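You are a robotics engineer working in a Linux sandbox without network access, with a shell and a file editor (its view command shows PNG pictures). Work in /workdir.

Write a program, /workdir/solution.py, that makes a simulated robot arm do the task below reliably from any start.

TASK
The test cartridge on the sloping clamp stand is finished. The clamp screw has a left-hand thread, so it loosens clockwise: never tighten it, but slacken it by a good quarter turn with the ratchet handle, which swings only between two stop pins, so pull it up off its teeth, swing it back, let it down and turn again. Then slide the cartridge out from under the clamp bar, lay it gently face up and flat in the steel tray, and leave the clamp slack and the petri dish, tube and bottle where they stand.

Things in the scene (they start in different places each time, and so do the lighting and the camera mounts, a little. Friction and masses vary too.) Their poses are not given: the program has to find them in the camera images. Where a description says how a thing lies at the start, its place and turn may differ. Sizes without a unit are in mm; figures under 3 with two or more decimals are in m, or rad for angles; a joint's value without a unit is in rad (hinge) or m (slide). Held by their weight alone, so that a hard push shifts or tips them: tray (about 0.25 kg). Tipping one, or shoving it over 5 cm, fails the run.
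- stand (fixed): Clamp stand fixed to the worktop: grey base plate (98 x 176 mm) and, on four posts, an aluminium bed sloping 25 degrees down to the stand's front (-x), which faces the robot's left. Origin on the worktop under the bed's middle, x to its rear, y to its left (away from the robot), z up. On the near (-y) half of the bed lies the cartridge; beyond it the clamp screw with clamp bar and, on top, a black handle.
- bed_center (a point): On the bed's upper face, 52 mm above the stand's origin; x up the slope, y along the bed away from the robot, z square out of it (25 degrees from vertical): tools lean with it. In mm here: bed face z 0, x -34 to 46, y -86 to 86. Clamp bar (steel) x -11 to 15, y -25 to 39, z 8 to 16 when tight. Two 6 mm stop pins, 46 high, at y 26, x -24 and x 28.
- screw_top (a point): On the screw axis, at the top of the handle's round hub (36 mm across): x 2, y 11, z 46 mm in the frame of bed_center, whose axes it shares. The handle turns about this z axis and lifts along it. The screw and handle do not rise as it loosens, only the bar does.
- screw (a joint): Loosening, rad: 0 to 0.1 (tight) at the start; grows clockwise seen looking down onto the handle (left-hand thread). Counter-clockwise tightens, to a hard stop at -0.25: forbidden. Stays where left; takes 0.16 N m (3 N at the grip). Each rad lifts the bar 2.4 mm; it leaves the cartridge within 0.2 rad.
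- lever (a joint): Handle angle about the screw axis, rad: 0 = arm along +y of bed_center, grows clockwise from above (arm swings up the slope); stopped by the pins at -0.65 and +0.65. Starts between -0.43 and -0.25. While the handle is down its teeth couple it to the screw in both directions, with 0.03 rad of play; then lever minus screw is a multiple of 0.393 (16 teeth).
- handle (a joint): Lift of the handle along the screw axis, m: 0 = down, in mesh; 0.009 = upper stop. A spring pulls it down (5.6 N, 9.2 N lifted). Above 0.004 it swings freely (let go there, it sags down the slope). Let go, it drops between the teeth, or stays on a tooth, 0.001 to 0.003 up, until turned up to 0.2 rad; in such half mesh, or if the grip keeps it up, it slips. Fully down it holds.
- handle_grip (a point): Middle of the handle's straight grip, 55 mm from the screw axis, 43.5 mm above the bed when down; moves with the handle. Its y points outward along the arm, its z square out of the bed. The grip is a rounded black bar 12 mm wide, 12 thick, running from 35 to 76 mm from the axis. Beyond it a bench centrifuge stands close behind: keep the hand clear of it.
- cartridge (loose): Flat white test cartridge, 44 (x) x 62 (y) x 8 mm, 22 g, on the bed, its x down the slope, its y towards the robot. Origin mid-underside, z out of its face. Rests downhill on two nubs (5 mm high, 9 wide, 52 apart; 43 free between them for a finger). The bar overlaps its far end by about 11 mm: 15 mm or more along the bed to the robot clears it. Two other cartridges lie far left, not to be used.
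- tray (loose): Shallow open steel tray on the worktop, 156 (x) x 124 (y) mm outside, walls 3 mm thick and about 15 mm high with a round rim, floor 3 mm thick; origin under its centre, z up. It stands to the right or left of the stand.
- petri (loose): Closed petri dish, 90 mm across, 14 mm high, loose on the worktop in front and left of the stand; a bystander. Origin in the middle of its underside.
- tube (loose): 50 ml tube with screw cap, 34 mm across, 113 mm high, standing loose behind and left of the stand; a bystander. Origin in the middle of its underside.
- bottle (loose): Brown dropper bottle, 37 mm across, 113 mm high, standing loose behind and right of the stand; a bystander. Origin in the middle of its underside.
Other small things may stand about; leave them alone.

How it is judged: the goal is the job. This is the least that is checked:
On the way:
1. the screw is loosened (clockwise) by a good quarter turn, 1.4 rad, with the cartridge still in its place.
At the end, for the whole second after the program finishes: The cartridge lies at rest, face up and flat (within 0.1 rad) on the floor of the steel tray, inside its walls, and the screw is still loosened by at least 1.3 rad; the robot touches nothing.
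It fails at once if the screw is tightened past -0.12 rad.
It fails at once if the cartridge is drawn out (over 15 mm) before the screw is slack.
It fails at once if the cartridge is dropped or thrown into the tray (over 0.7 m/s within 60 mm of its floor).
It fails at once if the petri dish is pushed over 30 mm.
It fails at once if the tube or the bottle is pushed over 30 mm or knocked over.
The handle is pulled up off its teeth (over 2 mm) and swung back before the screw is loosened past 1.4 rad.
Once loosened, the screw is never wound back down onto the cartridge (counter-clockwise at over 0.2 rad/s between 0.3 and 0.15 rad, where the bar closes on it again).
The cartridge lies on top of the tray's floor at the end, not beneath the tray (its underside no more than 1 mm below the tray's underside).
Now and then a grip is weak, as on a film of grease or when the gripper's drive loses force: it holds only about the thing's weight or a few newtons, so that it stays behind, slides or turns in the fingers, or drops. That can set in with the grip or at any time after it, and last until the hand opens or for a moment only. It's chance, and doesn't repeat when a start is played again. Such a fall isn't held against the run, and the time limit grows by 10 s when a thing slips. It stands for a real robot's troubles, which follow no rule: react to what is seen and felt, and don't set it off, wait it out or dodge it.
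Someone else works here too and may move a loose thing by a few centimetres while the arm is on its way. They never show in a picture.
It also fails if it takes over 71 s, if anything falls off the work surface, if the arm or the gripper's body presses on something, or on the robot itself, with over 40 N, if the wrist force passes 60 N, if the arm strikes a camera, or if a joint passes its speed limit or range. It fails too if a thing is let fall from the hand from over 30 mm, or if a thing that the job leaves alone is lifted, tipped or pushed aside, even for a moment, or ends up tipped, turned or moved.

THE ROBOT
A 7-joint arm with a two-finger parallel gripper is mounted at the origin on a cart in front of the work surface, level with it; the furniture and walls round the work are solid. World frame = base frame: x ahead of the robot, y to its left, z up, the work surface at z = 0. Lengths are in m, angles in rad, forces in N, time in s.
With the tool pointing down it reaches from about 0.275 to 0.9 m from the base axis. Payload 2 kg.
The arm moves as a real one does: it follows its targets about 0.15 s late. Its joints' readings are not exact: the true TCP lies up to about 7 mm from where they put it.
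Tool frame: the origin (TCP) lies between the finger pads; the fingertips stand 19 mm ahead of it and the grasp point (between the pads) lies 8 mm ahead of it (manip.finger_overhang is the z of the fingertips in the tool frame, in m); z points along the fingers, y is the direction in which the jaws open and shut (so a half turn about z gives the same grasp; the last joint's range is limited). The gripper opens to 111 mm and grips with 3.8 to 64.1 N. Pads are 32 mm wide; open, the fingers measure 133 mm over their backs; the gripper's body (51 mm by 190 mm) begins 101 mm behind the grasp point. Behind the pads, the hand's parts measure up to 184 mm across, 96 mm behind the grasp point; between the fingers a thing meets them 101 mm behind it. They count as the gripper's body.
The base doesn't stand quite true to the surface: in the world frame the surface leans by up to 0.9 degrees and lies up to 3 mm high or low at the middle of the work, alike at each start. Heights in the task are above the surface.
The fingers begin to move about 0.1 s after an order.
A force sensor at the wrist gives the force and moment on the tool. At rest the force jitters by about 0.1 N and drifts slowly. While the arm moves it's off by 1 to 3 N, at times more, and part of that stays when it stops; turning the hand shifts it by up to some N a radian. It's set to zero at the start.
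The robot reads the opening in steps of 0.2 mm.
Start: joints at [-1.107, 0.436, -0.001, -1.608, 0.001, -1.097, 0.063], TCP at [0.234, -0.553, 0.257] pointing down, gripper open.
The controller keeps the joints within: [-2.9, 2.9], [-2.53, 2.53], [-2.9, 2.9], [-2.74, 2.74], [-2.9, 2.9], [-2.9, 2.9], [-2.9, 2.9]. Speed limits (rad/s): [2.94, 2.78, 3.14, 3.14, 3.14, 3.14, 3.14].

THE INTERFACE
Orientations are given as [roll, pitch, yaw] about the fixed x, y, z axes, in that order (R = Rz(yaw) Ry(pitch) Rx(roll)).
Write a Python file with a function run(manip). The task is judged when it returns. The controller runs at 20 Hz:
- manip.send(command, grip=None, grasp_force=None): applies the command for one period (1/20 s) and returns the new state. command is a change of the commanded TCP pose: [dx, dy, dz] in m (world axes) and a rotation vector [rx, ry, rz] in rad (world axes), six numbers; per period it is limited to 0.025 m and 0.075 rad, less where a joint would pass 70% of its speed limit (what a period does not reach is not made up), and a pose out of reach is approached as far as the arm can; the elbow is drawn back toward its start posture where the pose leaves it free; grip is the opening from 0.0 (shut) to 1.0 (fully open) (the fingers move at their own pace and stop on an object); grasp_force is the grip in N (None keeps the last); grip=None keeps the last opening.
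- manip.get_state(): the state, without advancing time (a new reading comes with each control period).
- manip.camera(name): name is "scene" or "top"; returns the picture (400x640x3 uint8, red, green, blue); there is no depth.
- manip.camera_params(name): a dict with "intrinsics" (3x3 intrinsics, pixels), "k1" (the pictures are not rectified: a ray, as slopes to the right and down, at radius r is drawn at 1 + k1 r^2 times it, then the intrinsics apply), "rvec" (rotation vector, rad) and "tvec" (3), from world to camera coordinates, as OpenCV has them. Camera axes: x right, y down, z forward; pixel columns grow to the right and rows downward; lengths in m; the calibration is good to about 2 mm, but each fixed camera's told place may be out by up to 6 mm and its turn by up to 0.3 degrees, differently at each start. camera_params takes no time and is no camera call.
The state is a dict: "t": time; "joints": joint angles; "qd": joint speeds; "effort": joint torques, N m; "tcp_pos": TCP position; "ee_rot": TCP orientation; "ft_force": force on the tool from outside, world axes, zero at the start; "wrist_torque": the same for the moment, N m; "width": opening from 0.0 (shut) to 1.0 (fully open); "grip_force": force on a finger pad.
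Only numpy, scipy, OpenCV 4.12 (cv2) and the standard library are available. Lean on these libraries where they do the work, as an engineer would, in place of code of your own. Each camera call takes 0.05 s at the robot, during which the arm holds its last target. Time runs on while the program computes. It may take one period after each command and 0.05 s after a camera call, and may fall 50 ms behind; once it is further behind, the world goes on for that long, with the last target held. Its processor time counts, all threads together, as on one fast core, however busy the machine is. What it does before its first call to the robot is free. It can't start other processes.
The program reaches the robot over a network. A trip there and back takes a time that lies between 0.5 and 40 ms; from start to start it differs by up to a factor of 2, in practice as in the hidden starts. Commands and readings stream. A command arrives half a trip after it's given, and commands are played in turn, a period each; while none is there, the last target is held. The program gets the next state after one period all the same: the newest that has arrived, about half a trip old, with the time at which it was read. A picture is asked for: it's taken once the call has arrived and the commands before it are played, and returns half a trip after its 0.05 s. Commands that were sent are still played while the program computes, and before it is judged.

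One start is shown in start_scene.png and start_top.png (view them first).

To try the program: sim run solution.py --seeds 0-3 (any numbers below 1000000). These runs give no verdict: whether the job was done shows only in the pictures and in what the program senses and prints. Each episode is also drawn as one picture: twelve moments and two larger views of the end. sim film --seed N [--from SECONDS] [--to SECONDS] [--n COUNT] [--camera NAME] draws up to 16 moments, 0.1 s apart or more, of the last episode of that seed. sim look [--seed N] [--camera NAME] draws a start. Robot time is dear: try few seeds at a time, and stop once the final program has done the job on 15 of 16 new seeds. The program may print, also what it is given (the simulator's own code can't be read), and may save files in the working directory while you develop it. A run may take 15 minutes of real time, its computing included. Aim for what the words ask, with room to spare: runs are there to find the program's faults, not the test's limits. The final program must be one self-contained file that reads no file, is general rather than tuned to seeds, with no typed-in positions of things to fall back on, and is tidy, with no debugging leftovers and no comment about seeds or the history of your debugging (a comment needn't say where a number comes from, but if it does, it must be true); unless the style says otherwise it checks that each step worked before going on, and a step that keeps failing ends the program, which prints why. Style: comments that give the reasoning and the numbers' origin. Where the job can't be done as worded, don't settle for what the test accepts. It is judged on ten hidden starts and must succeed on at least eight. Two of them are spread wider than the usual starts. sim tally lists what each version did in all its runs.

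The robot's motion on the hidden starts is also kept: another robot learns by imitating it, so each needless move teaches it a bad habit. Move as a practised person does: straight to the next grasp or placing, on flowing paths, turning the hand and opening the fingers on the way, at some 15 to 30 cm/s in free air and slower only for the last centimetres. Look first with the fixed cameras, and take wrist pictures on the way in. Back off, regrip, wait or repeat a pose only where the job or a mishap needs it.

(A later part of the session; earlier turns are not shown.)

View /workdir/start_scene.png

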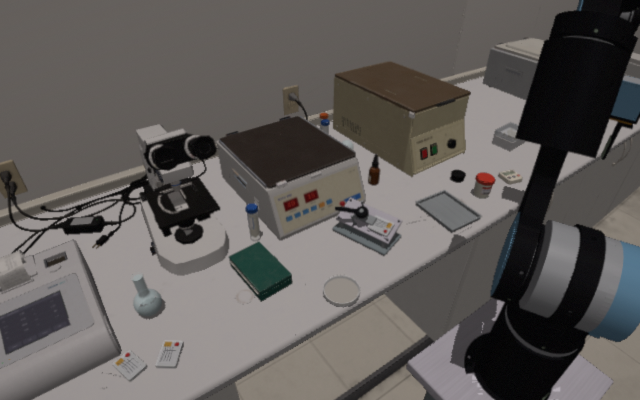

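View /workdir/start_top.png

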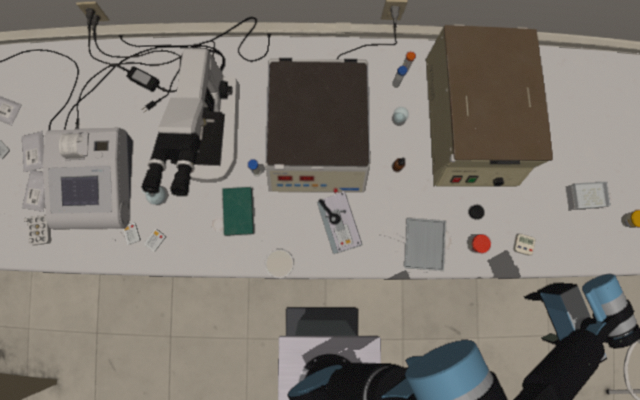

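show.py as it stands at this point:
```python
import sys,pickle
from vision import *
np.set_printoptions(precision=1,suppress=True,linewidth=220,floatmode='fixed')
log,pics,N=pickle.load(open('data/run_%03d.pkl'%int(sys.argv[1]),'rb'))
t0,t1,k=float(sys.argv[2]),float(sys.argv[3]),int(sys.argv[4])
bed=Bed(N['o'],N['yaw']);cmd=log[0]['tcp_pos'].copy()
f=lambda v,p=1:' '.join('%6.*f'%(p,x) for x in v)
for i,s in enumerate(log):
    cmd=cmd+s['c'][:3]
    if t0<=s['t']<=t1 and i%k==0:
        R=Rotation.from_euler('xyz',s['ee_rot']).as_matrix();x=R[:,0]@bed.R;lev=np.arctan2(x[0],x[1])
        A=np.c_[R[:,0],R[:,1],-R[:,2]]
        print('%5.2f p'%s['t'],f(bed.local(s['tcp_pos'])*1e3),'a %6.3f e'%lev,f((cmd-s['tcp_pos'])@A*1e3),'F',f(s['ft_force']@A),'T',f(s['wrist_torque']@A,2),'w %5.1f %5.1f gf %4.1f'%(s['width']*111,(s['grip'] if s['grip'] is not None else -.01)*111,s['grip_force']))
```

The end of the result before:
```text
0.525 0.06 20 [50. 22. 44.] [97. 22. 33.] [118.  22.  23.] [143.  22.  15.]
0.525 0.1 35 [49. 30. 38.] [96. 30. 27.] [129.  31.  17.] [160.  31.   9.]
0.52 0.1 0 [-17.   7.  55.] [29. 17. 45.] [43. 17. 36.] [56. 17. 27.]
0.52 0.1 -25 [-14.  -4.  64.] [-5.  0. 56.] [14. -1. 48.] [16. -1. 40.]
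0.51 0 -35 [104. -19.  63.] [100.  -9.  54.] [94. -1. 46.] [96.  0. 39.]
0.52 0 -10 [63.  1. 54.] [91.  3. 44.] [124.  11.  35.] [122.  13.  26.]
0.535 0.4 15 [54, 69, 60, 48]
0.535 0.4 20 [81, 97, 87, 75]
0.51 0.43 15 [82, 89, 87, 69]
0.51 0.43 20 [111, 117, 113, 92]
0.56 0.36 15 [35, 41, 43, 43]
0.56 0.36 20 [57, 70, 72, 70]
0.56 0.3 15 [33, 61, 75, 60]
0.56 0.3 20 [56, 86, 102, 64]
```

```bash
cd /workdir; cat > body.py <<'E'


def find_tray(views, centre, half_x, half_y, yaws, step=3 * MM):
    best = (0, None, 0)
    for yaw in yaws:
        grid = level_grid([centre[0], centre[1], 0.012], half_x + 0.09, half_y + 0.09, step, yaw)
        scores = np.mean([tray_scores(v, grid, step) for v in views], axis=0)
        k, i, j = np.unravel_index(np.argmax(scores), scores.shape)
        if scores[k, i, j] > best[0]:
            best = scores[k, i, j], grid[i, j], yaw + k * np.pi / 2
    return best


DT = 0.05
OPENING = 111 * MM
LEAN = np.radians(15)


def smooth(u):
    u = np.clip(u, 0, 1)
    return u * u * (3 - 2 * u)


def hand_pose(ahead, normal):
    jaw = np.cross(ahead, normal)
    return turn(jaw, LEAN) @ np.column_stack([ahead, jaw, -normal])


class Arm:
    def __init__(self, manip):
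        self.manip = manip
        self.forces, self.torques = [], []
        self._read(manip.get_state())
        self.goal, self.goal_R = self.pos.copy(), self.R.copy()

    def _read(self, state):
        self.R = Rotation.from_euler("xyz", state["ee_rot"]).as_matrix()
        self.pos = state["tcp_pos"] + 8 * MM * self.R[:, 2]
        self.width = state["width"] * OPENING
        self.pad_force = state["grip_force"]
        self.t = state["t"]
        self.forces.append(np.array(state["ft_force"]))
        self.torques.append(np.array(state["wrist_torque"]))

    def force(self, n=2):
        return np.mean(self.forces[-n:], axis=0)

    def torque(self, n=2):
        return np.mean(self.torques[-n:], axis=0)

    def look(self, *names):
        return [View(self.manip.camera(n), self.manip.camera_params(n)) for n in names]

    def step(self, pos=None, R=None, width=None, squeeze=None):
        pos = self.goal if pos is None else pos
        R = self.goal_R if R is None else R
        shift = pos - self.goal - 8 * MM * (R[:, 2] - self.goal_R[:, 2])
        spin = Rotation.from_matrix(R @ self.goal_R.T).as_rotvec()
        self.goal, self.goal_R = np.array(pos), R
        self._read(self.manip.send(np.r_[shift, spin], None if width is None else width / OPENING, squeeze))

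    def hold(self, periods, width=None, squeeze=None):
        for _ in range(periods):
            self.step(width=width, squeeze=squeeze)

    def glide(self, points, R=None, speed=0.28, v0=0.0, v1=0.0, turning=(0, 1), width=None, stop=None):
        path = rounded([self.goal, *points])
        ds = np.linalg.norm(np.diff(path, axis=0), axis=1)
        s = np.r_[0, np.cumsum(ds)]
        R0 = self.goal_R
        spin = np.zeros(3) if R is None else Rotation.from_matrix(R @ R0.T).as_rotvec()
        share = smooth((s / s[-1] - turning[0]) / (turning[1] - turning[0]))
        heading = np.diff(path, axis=0) / ds[:, None]
        bend = np.r_[0, np.linalg.norm(np.diff(heading, axis=0), axis=1) / ((ds[1:] + ds[:-1]) / 2), 0]
        twist = np.linalg.norm(spin) * np.gradient(share, s)
        v = np.minimum(speed, np.minimum(np.sqrt(0.8 / (bend + 1e-6)), 1.0 / (twist + 1e-6)))
        v[0], v[-1] = v0, v1
        for i in range(len(ds)):
            v[i + 1] = min(v[i + 1], np.sqrt(v[i] ** 2 + 2 * 0.6 * ds[i]))
        for i in reversed(range(len(ds))):
            v[i] = min(v[i], np.sqrt(v[i + 1] ** 2 + 2 * 0.35 * ds[i]))
        times = np.r_[0, np.cumsum(2 * ds / (v[1:] + v[:-1]))]
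        for t in np.linspace(0, times[-1], int(np.ceil(times[-1] / DT)) + 1)[1:]:
            pos = np.array([np.interp(t, times, path[:, k]) for k in range(3)])
            self.step(pos, turn(spin, np.interp(t, times, share)) @ R0, width)
            if stop is not None and stop():
                return False
        return True

    def touch(self, direction, reach, speed=0.016, limit=3.0):
        start = self.goal.copy()
        free = self.force(6)
        while (self.goal - start) @ direction < reach:
            self.step(self.goal + direction * speed * DT)
            if (free - self.force(1)) @ direction > limit and (free - self.force(2)) @ direction > .6*limit:
                return True
        return False


def rounded(points):
    points = [np.asarray(p, float) for p in points]
    u = np.linspace(0, 1, 24)[:, None]
    pieces, last = [], points[0]
    for a, b, c in zip(points, points[1:], points[2:]):
        cut = 0.5 * min(np.linalg.norm(a - b), np.linalg.norm(c - b))
        enter, leave = b + cut * unit(a - b), b + cut * unit(c - b)
        pieces += [last + u * (enter - last), (1 - u) ** 2 * enter + 2 * u * (1 - u) * b + u ** 2 * leave]
        last = leave
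    path = np.vstack(pieces + [last + u * (points[-1] - last)])
    return path[np.r_[True, np.linalg.norm(np.diff(path, axis=0), axis=1) > 1e-7]]


TOOTH = 2 * np.pi / 16


def mark(arm, text):
    NOTES['marks'].append((arm.t, text)); print('%.2f' % arm.t, text)


class Ratchet:
    def __init__(self, arm, bed, lever):
        self.arm, self.bed, self.lever = arm, bed, lever
        self.centre = bed.world([*SCREW_TOP[:2], GRIP_HEIGHT - 2 * MM])
        self.radius = 57 * MM
        self.lift = 0.0
        self.samples = []

    def pose(self):
        radial = self.bed.radial(self.lever)
        return self.centre + self.radius * radial + self.lift * self.bed.normal, hand_pose(radial, self.bed.normal)

    def angle(self):
        jaw = self.arm.R[:, 1] @ self.bed.R
        return np.arctan2(-jaw[1], jaw[0])

    def grip(self):
        arm, bed = self.arm, self.bed
        pos, R = self.pose()
        t = bed.tangent(self.lever)
        arm.glide([pos + 9 * MM * t - 0.09 * R[:, 2], pos + 9 * MM * t], R, turning=(0, 0.85), width=56 * MM)
        arm.hold(3)
        width = 56 * MM
        self.free = arm.force(2); self.free_t = arm.torque(2)
        while arm.pad_force < 0.08 and width > 6 * MM:
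            width -= 2 * MM
            arm.step(width=width, squeeze=10)
        self.free = np.mean(arm.forces[-6:-1], axis=0); self.free_t = np.mean(arm.torques[-6:-1], axis=0)
        gap = (arm.width + 1 * MM - 12 * MM) / 2
        bar = arm.pos - gap * t
        mark(arm, 'touch w %.1f off %.1f dT %.2f' % (arm.width / MM, (bar - pos) @ t / MM, (arm.torque(1) - self.free_t) @ R[:, 0]))
        self.centre += ((bar - pos) @ t) * t
        self.lever += 0.05
        start = arm.goal
        pos, R = self.pose()
        R0 = arm.goal_R
        spin = Rotation.from_matrix(R @ R0.T).as_rotvec()
        n = max(3, int(gap / (1.5 * MM)))
        for i in range(1, n + 1):
            arm.step(start + (pos - start) * i / n, turn(spin, i / n) @ R0, width + (12 * MM - width) * i / n)
        arm.hold(4, 0.0, 50)
        mark(arm, 'gripped %.1f %.1f' % (arm.width / MM, arm.pad_force))

    def follow(self, pull, gain=0.7):
        arm, n = self.arm, self.bed.normal
        f = arm.force() - self.free
        axial = f @ n
        self.centre = self.centre + 0.7 * MM * DT * (f - axial * n)
        self.lift += gain * MM * DT * np.clip(axial + pull, -12, 12)
        arm.step(*self.pose())
        self.samples.append((self.angle(), arm.pos, f, (arm.torque(1) - self.free_t) @ n, arm.t))

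    def sweep(self, target, pull):
        start = self.lever
        n = int(abs(target - start) / 0.6 / DT) + 2
        for i in range(1, n + 1):
            self.lever = start + (target - start) * smooth(i / n)
            self.follow(pull)

    def fit(self, samples):
        bed = self.bed
        A, b = [], []
        for angle, pos, f, _, _ in samples:
            A += [[1, 0, np.sin(angle)], [0, 1, np.cos(angle)]]
            b += list(bed.local(pos)[:2])
        x = np.linalg.lstsq(np.array(A), b, rcond=None)[0]
        mark(self.arm, 'fit %s res %.2f' % (np.round(x / MM, 1), np.std(np.array(A) @ x - b) / MM))
        return x

    def loosen(self):
        arm, bed = self.arm, self.bed
        self.sweep(0.48, -3)
        for _ in range(2): self.follow(0)
        mark(arm, 'stroke')
        x = self.fit(self.samples); n1 = len(self.samples)
        self.centre -= (x[2] - self.radius) * bed.radial(self.lever); self.radius = x[2]
        for i in range(1, 9):
            self.lift += 1.4 * MM
            self.follow(0, 0)
        for _ in range(4): self.follow(14, .3)
        mark(arm, 'lifted')
        self.sweep(self.lever - 2 * TOOTH - 0.025, 14)
        for _ in range(2): self.follow(14)
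        mark(arm, 'swung')
        self.fit(self.samples[n1:]); n2 = len(self.samples)
        for i in range(1, 10):
            self.lift -= 1.4 * MM
            self.follow(0, 0)
        for _ in range(5): self.follow(-4)
        mark(arm, 'down')
        self.sweep(0.52, -4)
        for _ in range(3): self.follow(0)
        self.fit(self.samples[n2:])
        x = self.fit(self.samples)
        NOTES['samples'] = self.samples
        return bed.R @ [x[0] - SCREW_TOP[0], x[1] - SCREW_TOP[1], 0]


def run(manip):
    arm = Arm(manip)
    views = arm.look("top", "scene")
    rough = rough_bed(views[0])
    fits = [fit_bed(v, rough) for v in views]
    lever = np.mean([fit_lever(v, b) for v, b in zip(views, fits)])
    bed = Bed((fits[0].origin + fits[1].origin) / 2, (fits[0].yaw + fits[1].yaw) / 2)
    NOTES.update(o=bed.origin, yaw=bed.yaw, L=lever, marks=[], fits=[f.origin for f in fits])
    _, tray, tray_yaw = find_tray(views[:1], [0.55, 0], 0.17, 0.5, np.radians(np.arange(-42, 45, 6)), 4 * MM)
    mark(arm, 'tray %s %.2f' % (tray, tray_yaw))
    ratchet = Ratchet(arm, bed, lever)
    ratchet.grip()
    offset = ratchet.loosen()
    bed = Bed(bed.origin + offset, bed.yaw)
    n = bed.normal
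    arm.hold(3, 40 * MM)
    R = hand_pose(bed.R[:, 1], n)
    low = R @ [-16 * MM, 0, 11 * MM]
    pos = bed.world([3 * MM, -46.5 * MM, 11 * MM]) - low
    arm.glide([arm.goal + 0.04 * n, pos + 0.07 * n, pos], R, v1=0.016, turning=(0.1, 0.8), width=None, stop=lambda: arm.width < 50 * MM and bed.local(arm.pos)[2] > 65 * MM and arm.manip.send is None) if 0 else None
    arm.glide([arm.goal + 0.035 * n, bed.world([3 * MM, -30 * MM, 80 * MM]), pos], R, v1=0.016, turning=(0.15, 0.8), width=58 * MM)
    arm.touch(-n, 0.025)
    h = bed.local(arm.pos + low)[2]
    mark(arm, 'bed at %.1f' % (h / MM))
    NOTES['bedz'] = (arm.pos + low, h, offset)
    arm.step(arm.goal + n * ((arm.pos - arm.goal) @ n + 1.7 * MM))
    arm.hold(3)
    arm.hold(1, 0.0, 15)
    arm.look("top", "scene")
    arm.hold(4)
    mark(arm, 'cart %.1f' % (arm.width / MM))
    arm.glide([arm.goal + bed.R @ [2 * MM, -19 * MM, 1.5 * MM]], speed=0.04)
    ahead = turn(UP, tray_yaw)[:, 0]
    R = hand_pose(ahead, UP)
    low = R @ [-16 * MM, 0, 11 * MM]
    end = np.r_[tray[:2] + offset[:2], 0.02] - low
    up = arm.goal + 0.02 * n - 0.005 * bed.R[:, 1]
    arm.glide([up, np.r_[up[:2], 0.165], np.r_[end[:2], 0.165], end + [0, 0, 0.05]], R, turning=(0.1, 0.85), v1=.05)
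    arm.look("top", "scene")
    arm.glide([end], v0=.05, v1=0.016)
    arm.touch(-UP, 0.03, limit=2.5)
    mark(arm, 'floor at %.1f' % ((arm.pos + low)[2] / MM))
    NOTES['floor'] = arm.pos + low
    arm.step(arm.goal + UP * ((arm.pos - arm.goal) @ UP + 0.3 * MM))
    arm.hold(5, 54 * MM)
    arm.glide([arm.goal + 0.04 * UP, arm.goal + 0.1 * UP - 0.06 * ahead])
    arm.hold(3)
    arm.look("top", "scene")
E
cat vision.py body.py rec.py > x.py; sim run x.py --seeds 0; python3 show.py 1 3.5 100 2
```

```text
seed 0: ran (22.51 s, 0.1 s of it while the program computed)
  peaks (forces smoothed over 0.04 s; joint_speed as a share of its limit): {'wrist_N': 52.74, 'joint_speed': 0.71}
  printed:
    0.00 tray [ 0.494 -0.264  0.012] 0.00
    4.72 touch w 25.3 off 2.5 dT 0.07
    5.12 gripped 11.7 49.7
    6.53 stroke
    6.53 fit [ 4.7  9.2 59.4] res 0.07
    7.12 lifted
    8.68 swung
    8.68 fit [ 4.6  8.9 59.9] res 0.06
    9.38 down
    11.03 fit [ 4.6  8.9 60. ] res 0.08
    11.03 fit [ 4.6  9.  59.8] res 0.11
    13.88 bed at -5.3
    14.45 cart 43.7
    19.52 floor at -3.1
    log 1
seed 0 drawn, picture: /workdir/pics/film_20_0.png
1 run
 3.58 p   -4.7   61.8   61.6 a -0.298 e    1.0    0.6  -11.3 F   -6.7    1.2   -1.9 T   0.42  -0.37   0.07 w  56.1  56.0 gf  0.0
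 3.67 p   -5.1   63.8   54.9 a -0.298 e    0.8    0.4   -6.1 F   -7.3    0.8   -1.5 T   0.41  -0.36   0.07 w  56.1  56.0 gf  0.0
 3.77 p   -5.1   65.4   51.6 a -0.298 e    0.2   -0.1   -2.6 F   -6.5    1.1   -1.4 T   0.41  -0.35   0.06 w  56.1  -1.1 gf  0.0
 3.88 p   -5.0   66.1   50.8 a -0.297 e   -0.3   -0.4   -1.5 F   -6.4    0.9   -1.2 T   0.40  -0.36   0.07 w  56.1  54.0 gf  0.0
 3.98 p   -4.7   66.5   50.8 a -0.296 e   -0.6   -0.8   -1.5 F   -6.7    0.8   -1.1 T   0.40  -0.37   0.05 w  54.9  50.0 gf  0.0
 4.08 p   -4.5   66.6   50.7 a -0.296 e   -0.6   -1.0   -1.4 F   -6.6    0.9   -0.8 T   0.42  -0.37   0.06 w  51.3  46.0 gf  0.0
 4.17 p   -4.5   66.5   50.3 a -0.296 e   -0.3   -0.9   -1.0 F   -6.6    0.9   -1.0 T   0.42  -0.37   0.07 w  47.2  42.0 gf  0.0
 4.28 p   -4.6   66.3   49.9 a -0.296 e   -0.1   -0.8   -0.7 F   -6.3    0.9   -0.9 T   0.42  -0.37   0.07 w  43.2  38.0 gf  0.0
 4.38 p   -4.7   66.3   49.8 a -0.296 e   -0.0   -0.7   -0.6 F   -6.5    0.6   -1.1 T   0.42  -0.37   0.06 w  39.4  34.0 gf  0.0
 4.47 p   -4.7   66.2   49.7 a -0.296 e   -0.0   -0.7   -0.5 F   -6.4    0.5   -1.2 T   0.42  -0.36   0.07 w  35.3  30.0 gf  0.0
 4.58 p   -4.7   66.2   49.7 a -0.296 e   -0.0   -0.7   -0.5 F   -6.5    0.6   -1.3 T   0.42  -0.37   0.06 w  31.3  26.0 gf  0.0
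 4.67 p   -4.8   66.3   49.7 a -0.296 e   -0.1   -0.7   -0.5 F   -6.5    0.5   -1.4 T   0.45  -0.34   0.06 w  27.2  22.0 gf  0.1
 4.78 p   -5.0   66.4   49.7 a -0.296 e   -0.2   -1.4   -0.5 F   -6.6    0.0   -1.5 T   0.58  -0.31   0.06 w  23.4  18.0 gf  0.4
 4.88 p   -5.1   66.3   49.8 a -0.287 e   -0.3   -3.2   -0.5 F   -6.4    0.3   -2.0 T   0.62  -0.29   0.05 w  19.3  14.0 gf  0.5
 4.97 p   -5.9   65.9   49.7 a -0.267 e   -0.2   -3.2   -0.5 F   -5.9    0.5   -1.9 T   0.60  -0.20   0.04 w  15.3   0.0 gf  0.5
 5.08 p   -9.2   65.0   49.5 a -0.253 e   -0.2    0.1   -0.3 F   -9.0   -6.3    0.9 T   2.11  -1.08  -0.44 w  11.9   0.0 gf 49.4
 5.17 p   -9.9   64.7   49.6 a -0.253 e   -0.2    1.0   -0.4 F   -7.3    0.4    0.2 T   0.73  -0.53  -0.01 w  11.7  -1.1 gf 49.7
 5.28 p   -9.3   64.8   49.7 a -0.244 e   -0.2    1.6   -0.5 F   -7.3   -1.6   -0.4 T   1.15  -0.58  -0.13 w  11.7  -1.1 gf 49.7
 5.38 p   -8.0   65.1   49.7 a -0.225 e   -0.4    2.5   -0.7 F   -7.0   -5.2   -0.1 T   1.76  -0.62  -0.27 w  11.7  -1.1 gf 49.7
 5.47 p   -6.0   65.5   49.6 a -0.190 e   -0.5    3.4   -0.7 F   -7.1   -5.0    2.0 T   1.82  -0.72  -0.23 w  11.7  -1.1 gf 49.6
 5.58 p   -3.3   66.0   49.5 a -0.141 e   -0.8    4.1   -0.5 F   -6.7   -3.2    4.4 T   1.44  -0.74  -0.12 w  11.7  -1.1 gf 49.7
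 5.67 p    0.2   66.3   49.5 a -0.078 e   -1.0    4.6   -0.3 F   -4.6   -0.6    4.2 T   0.98  -0.66   0.03 w  11.7  -1.1 gf 49.7
 5.78 p    4.3   66.5   49.7 a -0.006 e   -1.2    4.9   -0.2 F   -4.5    2.1    1.6 T   0.53  -0.42   0.19 w  11.7  -1.1 gf 49.7
 5.88 p    8.8   66.3   49.8 a  0.073 e   -1.2    5.0   -0.3 F   -2.8    3.8   -0.5 T   0.22  -0.16   0.30 w  11.7  -1.1 gf 49.8
 5.97 p   13.5   65.8   49.8 a  0.154 e   -1.2    4.8   -0.5 F   -2.5    5.4   -0.4 T  -0.16  -0.24   0.40 w  11.7  -1.1 gf 49.8
 6.08 p   17.9   64.9   49.8 a  0.234 e   -1.2    4.3   -0.5 F   -3.6    2.5    1.6 T   0.05  -0.50   0.34 w  11.7  -1.1 gf 49.9
 6.17 p   22.0   63.8   49.7 a  0.308 e   -1.2    3.4   -0.4 F   -3.1    5.3    3.7 T  -0.15  -0.50   0.37 w  11.7  -1.1 gf 49.9
 6.28 p   25.5   62.6   49.8 a  0.372 e   -1.2    2.2   -0.2 F   -3.8    5.0    3.1 T  -0.23  -0.57   0.39 w  11.7  -1.1 gf 49.9
 6.38 p   28.2   61.5   49.8 a  0.423 e   -1.1    0.8   -0.1 F   -2.3    4.5    1.6 T  -0.26  -0.56   0.37 w  11.7  -1.1 gf 49.9
 6.47 p   30.1   60.6   49.9 a  0.458 e   -1.1   -1.1   -0.1 F   -1.5    5.8    1.6 T  -0.57  -0.26   0.17 w  11.7  -1.1 gf 49.8
 6.58 p   30.9   60.2   50.0 a  0.473 e   -0.6   -1.8    1.3 F   -0.9    6.4   -0.5 T  -0.71  -0.06   0.17 w  11.7  -1.1 gf 49.8
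 6.67 p   31.2   60.0   50.3 a  0.478 e    0.3   -2.0    3.6 F    0.8    6.2   -8.8 T  -0.74   0.60   0.17 w  11.7  -1.1 gf 49.8
 6.78 p   31.2   60.1   51.7 a  0.479 e    1.1   -1.9    4.9 F   -0.2    5.3   -9.8 T  -0.47   0.55   0.25 w  11.7  -1.1 gf 49.9
 6.88 p   31.3   60.1   54.2 a  0.479 e    1.5   -1.9    5.1 F   -1.1    4.8   -9.9 T  -0.37   0.23   0.24 w  11.7  -1.1 gf 49.8
 6.97 p   31.3   60.1   56.9 a  0.480 e    1.5   -2.0    3.8 F   -2.6    4.3  -10.7 T  -0.27  -0.00   0.20 w  11.7  -1.1 gf 49.8
 7.08 p   31.4   60.1   59.1 a  0.480 e    1.2   -2.0    1.8 F   -3.9    4.3  -11.2 T  -0.26  -0.25   0.20 w  11.7  -1.1 gf 49.8
 7.17 p   31.3   60.1   59.6 a  0.480 e    1.4   -2.1    1.4 F   -4.7    3.3  -18.7 T  -0.10  -0.06   0.17 w  11.7  -1.1 gf 49.9
 7.28 p   31.2   60.2   59.7 a  0.478 e    1.6   -3.3    1.1 F   -5.8    2.1  -19.9 T   0.21  -0.28   0.06 w  11.7  -1.1 gf 50.0
 7.38 p   30.5   60.5   59.7 a  0.465 e    1.7   -5.0    0.8 F   -6.4    1.6  -19.7 T   0.33  -0.49   0.05 w  11.7  -1.1 gf 50.0
 7.47 p   28.9   61.4   59.5 a  0.434 e    1.8   -6.5    0.8 F   -8.1    2.2  -15.7 T   0.21  -0.89   0.06 w  11.7  -1.1 gf 50.0
 7.58 p   26.4   62.5   59.3 a  0.387 e    1.8   -7.7    0.9 F   -8.3    1.9  -13.0 T   0.18  -1.12   0.08 w  11.7  -1.1 gf 50.0
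 7.67 p   23.2   63.7   59.2 a  0.327 e    1.9   -8.6    1.2 F   -9.8    3.0  -11.4 T   0.19  -1.16   0.08 w  11.7  -1.1 gf 50.0
 7.78 p   19.3   64.9   59.2 a  0.257 e    1.9   -9.2    1.4 F   -9.0    2.7  -12.8 T   0.18  -1.00   0.09 w  11.7  -1.1 gf 50.0
 7.88 p   15.0   65.8   59.3 a  0.180 e    2.1   -9.4    1.4 F   -8.1    2.5  -14.4 T   0.17  -0.75   0.10 w  11.7  -1.1 gf 50.0
 7.97 p   10.3   66.4   59.3 a  0.099 e    2.3   -9.3    1.3 F   -9.8    3.2  -17.7 T   0.16  -0.57   0.11 w  11.7  -1.1 gf 50.0
 8.07 p    5.5   66.7   59.3 a  0.017 e    2.5   -8.9    1.1 F   -9.6    1.8  -17.6 T   0.17  -0.64   0.10 w  11.7  -1.1 gf 50.0
 8.18 p    1.0   66.6   59.2 a -0.062 e    2.6   -8.2    1.0 F  -11.1    1.8  -15.1 T   0.26  -0.81   0.09 w  11.7  -1.1 gf 50.0
 8.28 p   -3.3   66.2   59.2 a -0.136 e    2.7   -7.3    1.0 F  -10.6    1.9  -14.2 T   0.38  -0.88   0.06 w  11.7  -1.1 gf 50.0
 8.38 p   -7.0   65.6   59.1 a -0.201 e    2.8   -6.0    1.1 F  -12.0    2.1  -13.8 T   0.50  -0.89   0.03 w  11.7  -1.1 gf 50.0
 8.47 p  -10.0   64.9   59.2 a -0.254 e    2.8   -4.5    1.1 F  -12.0    0.7  -13.7 T   0.62  -0.80   0.01 w  11.7  -1.1 gf 50.0
 8.57 p  -12.0   64.3   59.2 a -0.293 e    2.8   -2.9    1.1 F  -11.7   -1.5  -16.0 T   1.04  -0.81  -0.10 w  11.7  -1.1 gf 50.0
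 8.68 p  -13.2   63.9   59.3 a -0.315 e    2.7   -1.7    0.9 F  -11.1   -0.8  -16.2 T   0.93  -0.60  -0.07 w  11.7  -1.1 gf 50.0
 8.78 p  -13.9   63.7   59.3 a -0.324 e    2.0   -1.1   -1.8 F   -9.2    1.7  -17.4 T   0.38  -0.25   0.08 w  11.7  -1.1 gf 50.0
 8.88 p  -13.9   63.7   58.6 a -0.326 e    1.5   -1.0   -3.9 F  -10.4   -0.2   -9.9 T   0.71  -0.75  -0.02 w  11.7  -1.1 gf 50.0
 8.97 p  -14.0   63.7   56.3 a -0.328 e    1.2   -1.0   -4.3 F  -12.0    0.8   -7.8 T   0.71  -1.10  -0.02 w  11.7  -1.1 gf 50.0
 9.07 p  -14.1   63.7   53.3 a -0.329 e    1.0   -0.8   -4.1 F  -12.7    0.8   -6.7 T   0.64  -1.28   0.00 w  11.7  -1.1 gf 50.0
 9.18 p  -14.1   63.9   50.8 a -0.329 e    0.8   -0.9   -3.1 F  -12.0   -0.8    9.2 T   0.91  -1.92  -0.07 w  11.7  -1.1 gf 50.0
 9.28 p  -14.1   63.9   49.2 a -0.329 e    0.7   -1.0   -1.1 F  -11.4   -0.4   12.1 T   0.85  -2.06  -0.23 w  11.7  -1.1 gf 50.0
 9.38 p  -14.1   63.9   48.9 a -0.329 e    0.4   -1.0   -0.0 F  -10.9   -1.1   17.8 T   0.96  -2.19  -0.18 w  11.7  -1.1 gf 50.0
 9.47 p  -14.1   63.7   49.4 a -0.329 e   -0.0   -0.5    0.4 F  -10.5    0.8    6.3 T   0.58  -1.57  -0.08 w  11.7  -1.1 gf 50.0
 9.57 p  -13.6   63.7   50.1 a -0.321 e   -0.4    0.8   -0.0 F   -9.5    1.3   -3.5 T   0.44  -0.98  -0.07 w  11.7  -1.1 gf 50.0
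 9.68 p  -12.4   64.1   50.5 a -0.299 e   -0.8    2.3   -0.8 F   -8.6    1.9   -2.6 T   0.52  -0.82  -0.01 w  11.7  -1.1 gf 50.0
 9.78 p  -10.2   64.7   50.4 a -0.261 e   -1.1    3.6   -1.1 F   -7.9    0.9   -4.3 T   0.47  -0.65   0.02 w  11.7  -1.1 gf 50.0
 9.88 p   -7.3   65.4   50.0 a -0.209 e   -1.3    4.8   -1.1 F   -7.4    1.4    0.7 T   0.33  -0.71   0.09 w  11.7  -1.1 gf 50.0
 9.97 p   -3.7   66.1   49.7 a -0.145 e   -1.6    5.7   -1.0 F   -8.2    1.1    6.5 T   0.26  -1.01   0.12 w  11.7  -1.1 gf 50.0
10.07 p    0.5   66.6   49.7 a -0.072 e   -1.9    6.3   -0.7 F   -6.1    1.1    9.0 T   0.30  -1.16   0.26 w  11.7  -1.1 gf 50.0
10.18 p    5.0   66.7   49.8 a  0.007 e   -2.1    6.7   -0.3 F   -5.7    2.6    7.6 T   0.03  -0.99   0.35 w  11.7  -1.1 gf 50.0
10.28 p    9.8   66.5   50.0 a  0.089 e   -2.3    6.9   -0.2 F   -6.6    5.5    3.9 T  -0.21  -0.89   0.41 w  11.7  -1.1 gf 50.0
10.38 p   14.5   65.8   50.2 a  0.172 e   -2.4    6.9   -0.3 F   -4.6    5.5   -1.1 T  -0.30  -0.60   0.43 w  11.7  -1.1 gf 50.0
10.47 p   19.0   64.9   50.3 a  0.252 e   -2.4    6.7   -0.7 F   -2.7    4.9   -1.8 T  -0.27  -0.47   0.41 w  11.7  -1.1 gf 50.0
10.57 p   23.2   63.7   50.3 a  0.326 e   -2.2    6.0   -0.9 F   -3.0    5.4    0.4 T  -0.23  -0.59   0.39 w  11.7  -1.1 gf 50.0
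10.68 p   26.7   62.4   50.2 a  0.392 e   -2.1    5.2   -0.9 F   -2.1    5.3    4.0 T  -0.19  -0.83   0.38 w  11.7  -1.1 gf 50.0
10.78 p   29.6   61.2   50.1 a  0.445 e   -1.9    4.0   -0.8 F   -3.9    5.4    5.9 T  -0.17  -1.05   0.34 w  11.7  -1.1 gf 50.0
10.88 p   31.6   60.3   50.1 a  0.483 e   -1.8    2.5   -0.6 F   -3.6    4.5    5.6 T  -0.15  -1.11   0.35 w  11.7  -1.1 gf 50.0
10.97 p   32.6   59.7   50.2 a  0.504 e   -1.7    1.4   -0.2 F   -3.1    4.1    3.3 T  -0.14  -0.99   0.33 w  11.7  -1.1 gf 50.0
11.07 p   33.0   59.4   50.4 a  0.512 e   -1.7    0.9   -0.2 F   -1.2    4.9   -0.2 T  -0.43  -0.32   0.40 w  11.7  40.0 gf 50.0
11.18 p   33.0   59.4   50.6 a  0.519 e   -1.7    0.9   -0.4 F   -4.0    1.4   -2.2 T   0.34  -0.62   0.04 w  16.5  40.0 gf  0.0
11.28 p   33.0   59.5   50.9 a  0.519 e   -1.1    1.0    2.1 F   -3.9    1.6   -2.0 T   0.33  -0.62   0.02 w  35.6  58.0 gf  0.0
11.38 p   33.5   58.5   51.9 a  0.520 e    1.5   -0.0    9.4 F   -3.4    2.2   -2.8 T   0.32  -0.60   0.04 w  52.5  58.0 gf  0.0
11.47 p   33.8   56.4   56.3 a  0.520 e    4.4   -1.1   17.2 F   -4.5    1.1   -4.6 T   0.32  -0.66   0.04 w  57.3  58.0 gf  0.0
11.57 p   33.9   56.3   67.2 a  0.520 e   -1.8    0.1   16.3 F   -3.0    1.6   -2.1 T   0.33  -0.58   0.02 w  58.0  58.0 gf  0.0
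11.68 p   32.4   55.1   79.3 a  0.514 e  -14.2    3.4   10.2 F   -2.0    2.7   -1.2 T   0.35  -0.52   0.02 w  58.0  58.0 gf  0.0
11.78 p   29.3   46.6   85.5 a  0.479 e  -22.6    4.8    6.6 F   -2.5    2.4   -1.2 T   0.40  -0.53   0.01 w  58.0  58.0 gf  0.0
11.88 p   26.1   31.5   86.7 a  0.408 e  -22.3    1.8    5.7 F   -5.1    3.2   -2.6 T   0.35  -0.57   0.02 w  58.0  58.0 gf  0.0
11.97 p   21.9   16.5   87.2 a  0.318 e  -20.9   -0.5    5.2 F   -3.7    2.3   -2.8 T   0.37  -0.58   0.05 w  58.0  58.0 gf  0.0
12.07 p   18.0    2.8   87.9 a  0.223 e  -22.2   -2.7    3.9 F   -3.9    0.9   -2.1 T   0.38  -0.52   0.04 w  58.0  58.0 gf  0.0
12.18 p   13.7  -10.9   88.0 a  0.132 e  -20.7   -4.0   -3.3 F   -4.7    1.4   -2.2 T   0.39  -0.52   0.05 w  58.0  58.0 gf  0.0
12.28 p    9.5  -22.9   85.2 a  0.062 e  -16.9   -2.9  -14.4 F   -5.7   -0.1   -0.2 T   0.40  -0.52   0.06 w  58.0  58.0 gf  0.0
12.38 p    6.6  -30.5   77.0 a  0.022 e  -12.2   -0.7  -21.1 F   -6.2    0.6   -1.2 T   0.42  -0.51   0.06 w  58.0  58.0 gf  0.0
12.47 p    5.9  -34.3   64.4 a  0.005 e   -8.5   -0.1  -19.5 F   -6.2    0.8    0.2 T   0.40  -0.47   0.05 w  58.0  58.0 gf  0.0
12.57 p    6.2  -36.5   51.7 a  0.000 e   -5.2   -0.6  -14.0 F   -5.2    0.1   -1.3 T   0.41  -0.48   0.04 w  58.0  58.0 gf  0.0
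12.68 p    6.5  -37.7   42.3 a -0.001 e   -2.6   -0.9   -8.4 F   -6.2    1.6   -2.0 T   0.40  -0.49   0.06 w  58.0  58.0 gf  0.0
12.78 p    6.5  -38.0   36.7 a -0.001 e   -1.3   -0.9   -4.7 F   -5.6    0.9   -1.9 T   0.40  -0.46   0.05 w  58.0  -1.1 gf  0.0
12.88 p    6.4  -37.9   34.1 a -0.000 e   -1.2   -0.7   -3.7 F   -5.5    1.3   -1.2 T   0.40  -0.46   0.06 w  58.0  -1.1 gf  0.0
12.97 p    6.2  -38.0   32.5 a -0.000 e   -1.0   -0.6   -3.7 F   -5.0    2.0   -1.2 T   0.39  -0.45   0.06 w  58.0  -1.1 gf  0.0
13.07 p    6.2  -38.3   30.7 a  0.000 e   -0.7   -0.6   -3.5 F   -4.9    1.5   -1.4 T   0.40  -0.45   0.05 w  58.0  -1.1 gf  0.0
13.18 p    6.2  -38.2   28.8 a -0.000 e   -0.7   -0.6   -3.2 F   -5.3    1.5   -1.0 T   0.41  -0.46   0.05 w  58.0  -1.1 gf  0.0
13.28 p    6.3  -38.1   27.0 a -0.000 e   -0.8   -0.6   -3.0 F   -5.8    1.0   -1.7 T   0.39  -0.47   0.06 w  58.0  -1.1 gf  0.0
13.38 p    6.3  -38.0   25.2 a -0.000 e   -0.7   -0.7   -2.8 F   -5.6    1.2   -1.3 T   0.40  -0.47   0.05 w  58.0  -1.1 gf  0.0
13.47 p    6.4  -38.0   23.6 a -0.000 e   -0.8   -0.7   -2.8 F   -6.0    1.2   -0.8 T   0.41  -0.47   0.06 w  58.0  -1.1 gf  0.0
13.57 p    6.4  -38.0   22.0 a  0.000 e   -0.8   -0.7   -2.8 F   -5.7    1.3   -1.5 T   0.40  -0.47   0.05 w  58.0  -1.1 gf  0.0
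13.68 p    6.4  -38.0   20.3 a  0.000 e   -0.8   -0.7   -2.7 F   -5.3    1.5   -1.2 T   0.40  -0.45   0.06 w  58.0  -1.1 gf  0.0
13.78 p    6.4  -37.9   18.7 a  0.000 e   -0.8   -0.7   -2.7 F   -5.4    1.8   -1.1 T   0.41  -0.46   0.05 w  58.0  -1.1 gf  0.0
13.88 p    6.4  -37.9   17.2 a  0.000 e   -0.9   -0.7   -2.8 F   -5.5    1.4   11.4 T   0.79  -0.57   0.05 w  58.0  -1.1 gf  6.1
13.97 p    6.4  -37.8   16.7 a  0.000 e    0.4   -0.7    2.2 F   -6.7    0.1   56.4 T   1.79  -1.39   0.04 w  58.0  -1.1 gf 27.5
14.07 p    6.1  -37.9   17.7 a -0.001 e    0.2   -0.5    1.2 F   -5.2    2.2   -0.1 T   0.25  -0.45   0.05 w  58.0  -1.1 gf  0.3
14.30 p    6.0  -38.0   18.5 a -0.001 e    0.1   -0.3    0.4 F   -5.5    1.2   -1.3 T   0.43  -0.47   0.05 w  43.7  -1.1 gf 15.0
14.40 p    6.3  -38.1   18.7 a -0.000 e    0.2   -0.6    0.1 F   -5.5    1.5   -1.7 T   0.41  -0.46   0.04 w  43.7  -1.1 gf 15.0
14.50 p    6.3  -38.1   19.0 a -0.000 e   -0.7   -0.6    0.1 F   -5.4    1.2   -1.3 T   0.42  -0.47   0.06 w  43.7  -1.1 gf 15.0
14.60 p    6.3  -38.2   19.2 a  0.000 e   -4.0   -0.3    1.1 F   -5.6    1.2   -1.5 T   0.42  -0.49   0.05 w  43.7  -1.1 gf 15.0
14.70 p    6.6  -40.0   19.6 a  0.000 e   -5.9   -0.1    1.5 F   -5.2    1.0   -2.0 T   0.44  -0.45   0.06 w  43.7  -1.1 gf 15.0
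14.80 p    7.0  -43.9   19.8 a  0.000 e   -5.7   -0.1    1.5 F   -5.4    1.6   -1.2 T   0.42  -0.47   0.05 w  43.7  -1.1 gf 15.0
14.90 p    7.4  -48.0   20.2 a -0.000 e   -5.5   -0.1    1.4 F   -6.1    1.5   -1.9 T   0.42  -0.46   0.05 w  43.7  -1.1 gf 15.0
15.00 p    7.7  -51.6   20.5 a -0.000 e   -4.7   -0.1    1.1 F   -6.0    1.4   -1.8 T   0.42  -0.47   0.06 w  43.7  -1.1 gf 15.0
15.10 p    8.1  -55.0   20.8 a -0.000 e   -2.1   -0.4    0.9 F   -5.6    1.0   -0.7 T   0.41  -0.49   0.05 w  43.7  -1.1 gf 15.0
15.20 p    8.2  -56.6   21.3 a -0.000 e   -0.5   -0.6    6.0 F   -5.7    1.6   -1.8 T   0.42  -0.47   0.05 w  43.7  -1.1 gf 15.0
15.30 p    8.8  -58.4   24.2 a  0.000 e    1.1   -0.4   14.6 F   -6.0    1.2   -2.6 T   0.42  -0.46   0.05 w  43.7  -1.1 gf 15.0
15.40 p   10.0  -61.6   32.4 a  0.000 e    5.4    4.6   22.1 F   -5.7    1.8   -1.8 T   0.44  -0.51   0.05 w  43.7  -1.1 gf 15.0
15.50 p   13.0  -62.9   46.8 a -0.000 e    8.1   10.8   27.0 F   -5.5    1.8   -1.5 T   0.47  -0.50   0.05 w  43.7  -1.1 gf 15.0
15.60 p   19.7  -62.8   65.1 a  0.000 e    7.7   14.3   24.9 F   -4.5    2.1   -2.2 T   0.45  -0.48   0.06 w  43.7  -1.1 gf 15.0
15.70 p   28.3  -61.8   83.4 a  0.006 e    5.2   18.7   16.0 F   -5.1    1.1   -0.8 T   0.45  -0.45   0.06 w  43.7  -1.1 gf 15.0
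15.80 p   38.7  -60.3   96.8 a  0.014 e    2.3   24.6    4.6 F   -4.7    0.2   -0.3 T   0.44  -0.46   0.06 w  43.7  -1.1 gf 15.0
15.90 p   53.0  -58.9  102.3 a  0.025 e    0.1   31.2   -7.2 F   -4.6    0.5   -0.9 T   0.41  -0.46   0.06 w  43.7  -1.1 gf 15.0
16.00 p   70.1  -57.3   99.2 a  0.039 e   -0.2   39.6  -13.9 F   -5.3    1.0    0.9 T   0.40  -0.46   0.06 w  43.7  -1.1 gf 15.0
16.10 p   90.5  -55.4   89.8 a  0.061 e    1.4   45.7  -14.1 F   -4.3    1.2   -1.6 T   0.33  -0.47   0.05 w  43.7  -1.1 gf 15.0
16.20 p  113.9  -53.3   79.3 a  0.097 e    3.7   48.6  -13.1 F   -5.9    2.2   -2.6 T   0.22  -0.47   0.05 w  43.7  -1.1 gf 15.0
16.30 p  138.3  -51.2   69.2 a  0.131 e    5.9   50.1  -12.4 F   -4.9    2.9   -1.4 T   0.17  -0.48   0.04 w  43.7  -1.1 gf 15.0
16.40 p  164.0  -48.7   58.4 a  0.165 e    7.2   47.3  -10.6 F   -6.7    3.2    1.2 T   0.11  -0.46   0.05 w  43.7  -1.1 gf 15.0
16.50 p  190.6  -46.6   47.2 a  0.195 e    7.9   39.9   -9.2 F   -4.2    2.2    0.4 T   0.00  -0.45   0.04 w  43.7  -1.1 gf 15.0
16.60 p  213.6  -45.2   36.8 a  0.216 e    6.9   31.4  -12.2 F   -5.4    3.3    0.2 T  -0.06  -0.45   0.04 w  43.7  -1.1 gf 15.0
16.70 p  230.1  -43.2   26.1 a  0.227 e    3.3   23.0  -18.2 F   -5.4    1.5    0.5 T  -0.09  -0.44   0.04 w  43.7  -1.1 gf 15.0
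16.80 p  238.8  -41.4   13.5 a  0.230 e   -1.2   15.3  -25.9 F   -3.6    2.0    0.6 T  -0.11  -0.42   0.04 w  43.7  -1.1 gf 15.0
16.90 p  239.8  -40.1   -1.8 a  0.231 e   -4.2    8.7  -28.7 F   -2.7    2.4    0.2 T  -0.11  -0.43   0.04 w  43.7  -1.1 gf 15.0
17.00 p  234.5  -38.8  -18.3 a  0.229 e   -4.8    6.8  -24.8 F   -4.5    2.5   -0.2 T  -0.08  -0.43   0.03 w  43.7  -1.1 gf 15.0
17.10 p  226.8  -38.9  -32.6 a  0.226 e   -3.0    7.9  -19.0 F   -3.5    1.6    0.4 T  -0.04  -0.47   0.03 w  43.7  -1.1 gf 15.0
17.20 p  221.2  -38.7  -43.7 a  0.225 e   -1.6    8.5  -13.6 F   -4.3    2.5   -1.1 T  -0.04  -0.47   0.04 w  43.7  -1.1 gf 15.0
17.43 p  216.2  -38.8  -55.4 a  0.225 e   -0.2    8.1   -8.4 F   -5.1    1.9   -0.4 T  -0.04  -0.47   0.04 w  43.7  -1.1 gf 15.0
17.52 p  215.9  -37.7  -58.3 a  0.226 e   -3.9    7.0  -17.3 F   -4.6    1.0   -0.5 T  -0.06  -0.45   0.05 w  43.7  -1.1 gf 15.0
17.62 p  211.9  -37.1  -66.5 a  0.226 e   -5.3    7.2  -20.0 F   -4.2    0.4   -0.7 T  -0.05  -0.44   0.04 w  43.7  -1.1 gf 15.0
17.73 p  205.4  -38.2  -78.7 a  0.226 e   -2.9    7.9  -15.8 F   -5.9    1.7    0.1 T  -0.02  -0.47   0.03 w  43.7  -1.1 gf 15.0
17.82 p  200.0  -39.5  -89.8 a  0.226 e    0.1    8.2  -10.1 F   -4.0    1.9   -0.4 T  -0.03  -0.48   0.03 w  43.7  -1.1 gf 15.0
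17.93 p  196.9  -39.9  -96.9 a  0.226 e    1.7    8.0   -5.6 F   -4.5    1.0   -0.1 T  -0.06  -0.46   0.03 w  43.7  -1.1 gf 15.0
18.02 p  195.5  -39.5 -100.4 a  0.227 e    1.8    7.8   -3.4 F   -4.9    1.9   -0.2 T  -0.05  -0.45   0.04 w  43.7  -1.1 gf 15.0
18.12 p  195.0  -38.8 -101.8 a  0.227 e    1.1    7.8   -3.4 F   -4.5    1.7   -0.0 T  -0.04  -0.45   0.04 w  43.7  -1.1 gf 15.0
18.23 p  194.6  -38.3 -102.8 a  0.227 e    0.5    7.8   -3.7 F   -4.8    2.4    0.1 T  -0.04  -0.45   0.05 w  43.7  -1.1 gf 15.0
18.32 p  193.8  -38.3 -104.3 a  0.226 e    0.5    7.9   -3.7 F   -4.1    1.9    0.4 T  -0.04  -0.47   0.05 w  43.7  -1.1 gf 15.0
18.43 p  192.9  -38.5 -106.0 a  0.226 e    0.8    7.9   -3.4 F   -4.8    1.8    0.6 T  -0.05  -0.45   0.04 w  43.7  -1.1 gf 15.0
18.52 p  192.1  -38.6 -107.7 a  0.226 e    1.0    7.9   -3.2 F   -4.5    2.1    0.3 T  -0.05  -0.45   0.03 w  43.7  -1.1 gf 15.0
18.62 p  191.4  -38.7 -109.3 a  0.226 e    1.1    7.9   -3.1 F   -4.9    1.2   -0.3 T  -0.05  -0.46   0.03 w  43.7  -1.1 gf 15.0
18.73 p  190.7  -38.8 -110.8 a  0.226 e    1.2    7.9   -3.1 F   -4.7    1.6    0.1 T  -0.05  -0.46   0.03 w  43.7  -1.1 gf 15.0
18.82 p  190.1  -38.8 -112.2 a  0.226 e    1.1    7.9   -3.1 F   -4.7    1.0    0.0 T  -0.04  -0.47   0.05 w  43.7  -1.1 gf 15.0
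18.93 p  189.4  -38.8 -113.7 a  0.226 e    1.2    7.9   -3.1 F   -4.1    2.0   -0.1 T  -0.05  -0.45   0.04 w  43.7  -1.1 gf 15.0
19.02 p  188.7  -38.8 -115.1 a  0.226 e    1.2    7.9   -3.1 F   -4.7    2.2   -0.1 T  -0.04  -0.46   0.04 w  43.7  -1.1 gf 15.0
19.12 p  188.0  -38.8 -116.6 a  0.226 e    1.2    7.9   -3.1 F   -4.6    2.3    0.4 T  -0.05  -0.45   0.03 w  43.7  -1.1 gf 15.0
19.23 p  187.4  -38.8 -118.0 a  0.226 e    1.2    7.9   -3.0 F   -4.7    1.5    0.5 T  -0.04  -0.44   0.04 w  43.7  -1.1 gf 15.0
19.32 p  186.7  -38.8 -119.5 a  0.226 e    1.2    7.9   -3.0 F   -4.7    1.9   -0.3 T  -0.04  -0.46   0.04 w  43.7  -1.1 gf 15.0
19.43 p  186.0  -38.8 -121.0 a  0.226 e    1.2    7.9   -3.0 F   -4.7    1.7   -0.3 T  -0.04  -0.46   0.04 w  43.7  -1.1 gf 15.0
19.52 p  185.4  -38.8 -122.4 a  0.226 e    1.2    7.8   -3.1 F   -3.7    1.6    9.2 T   0.27  -0.33   0.01 w  43.7  -1.1 gf 15.0
19.62 p  185.3  -38.6 -123.2 a  0.227 e    1.9    7.7    0.5 F   -3.1   -0.5   18.4 T   0.78  -0.30  -0.02 w  43.7  54.0 gf 16.2
19.73 p  185.6  -38.5 -123.1 a  0.226 e    1.8    7.4    0.3 F   -3.8    3.4    2.9 T  -0.35  -0.33   0.04 w  48.0  54.0 gf  1.2
19.82 p  185.8  -38.6 -123.1 a  0.227 e    1.8    7.2    0.2 F   -3.8    3.1    2.0 T  -0.30  -0.31   0.04 w  53.2  54.0 gf  0.9
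19.93 p  185.5  -38.8 -122.8 a  0.226 e    2.7    7.6    2.7 F   -4.0    2.3    0.8 T  -0.13  -0.36   0.04 w  53.9  -1.1 gf  0.2
20.02 p  185.0  -39.5 -121.3 a  0.226 e    5.4    8.7    9.6 F   -4.7    1.9   -0.3 T  -0.06  -0.46   0.04 w  53.9  -1.1 gf  0.0
20.12 p  186.3  -40.2 -116.2 a  0.225 e    8.2    9.7   18.2 F   -4.5    2.3   -0.6 T  -0.04  -0.48   0.04 w  53.9  -1.1 gf  0.0
20.23 p  191.8  -40.6 -105.9 a  0.225 e    4.8    9.2   24.9 F   -5.8    1.8   -0.6 T  -0.05  -0.46   0.04 w  53.9  -1.1 gf  0.0
20.32 p  199.3  -42.1  -90.7 a  0.225 e   -6.1    8.5   26.0 F   -3.4    1.7   -1.0 T  -0.04  -0.37   0.04 w  53.9  -1.1 gf  0.0
20.43 p  205.8  -48.5  -74.6 a  0.225 e  -13.4    8.4   23.3 F   -3.6    1.2    0.5 T  -0.04  -0.38   0.03 w  53.9  -1.1 gf  0.0
20.52 p  210.1  -60.3  -60.4 a  0.224 e  -13.1    8.8   18.9 F   -5.2    3.1    0.7 T  -0.04  -0.45   0.03 w  53.9  -1.1 gf  0.0
20.62 p  214.2  -71.9  -48.9 a  0.226 e  -10.7    8.3   14.1 F   -4.3    2.7   -0.8 T  -0.04  -0.47   0.05 w  53.9  -1.1 gf  0.0
20.73 p  217.3  -81.6  -40.1 a  0.226 e   -7.9    7.9    9.8 F   -5.6    1.9   -1.1 T  -0.03  -0.46   0.04 w  53.9  -1.1 gf  0.0
20.82 p  219.0  -89.2  -34.3 a  0.227 e   -4.3    7.7    5.9 F   -5.5    2.2    0.6 T  -0.05  -0.46   0.04 w  53.9  -1.1 gf  0.0
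20.93 p  219.9  -94.2  -30.7 a  0.226 e   -1.4    7.7    2.9 F   -5.6    2.3   -0.4 T  -0.04  -0.49   0.04 w  53.9  -1.1 gf  0.0
21.02 p  220.3  -96.8  -29.0 a  0.226 e    0.7    7.7    0.6 F   -4.8    1.6    0.4 T  -0.03  -0.46   0.03 w  53.9  -1.1 gf  0.0
```

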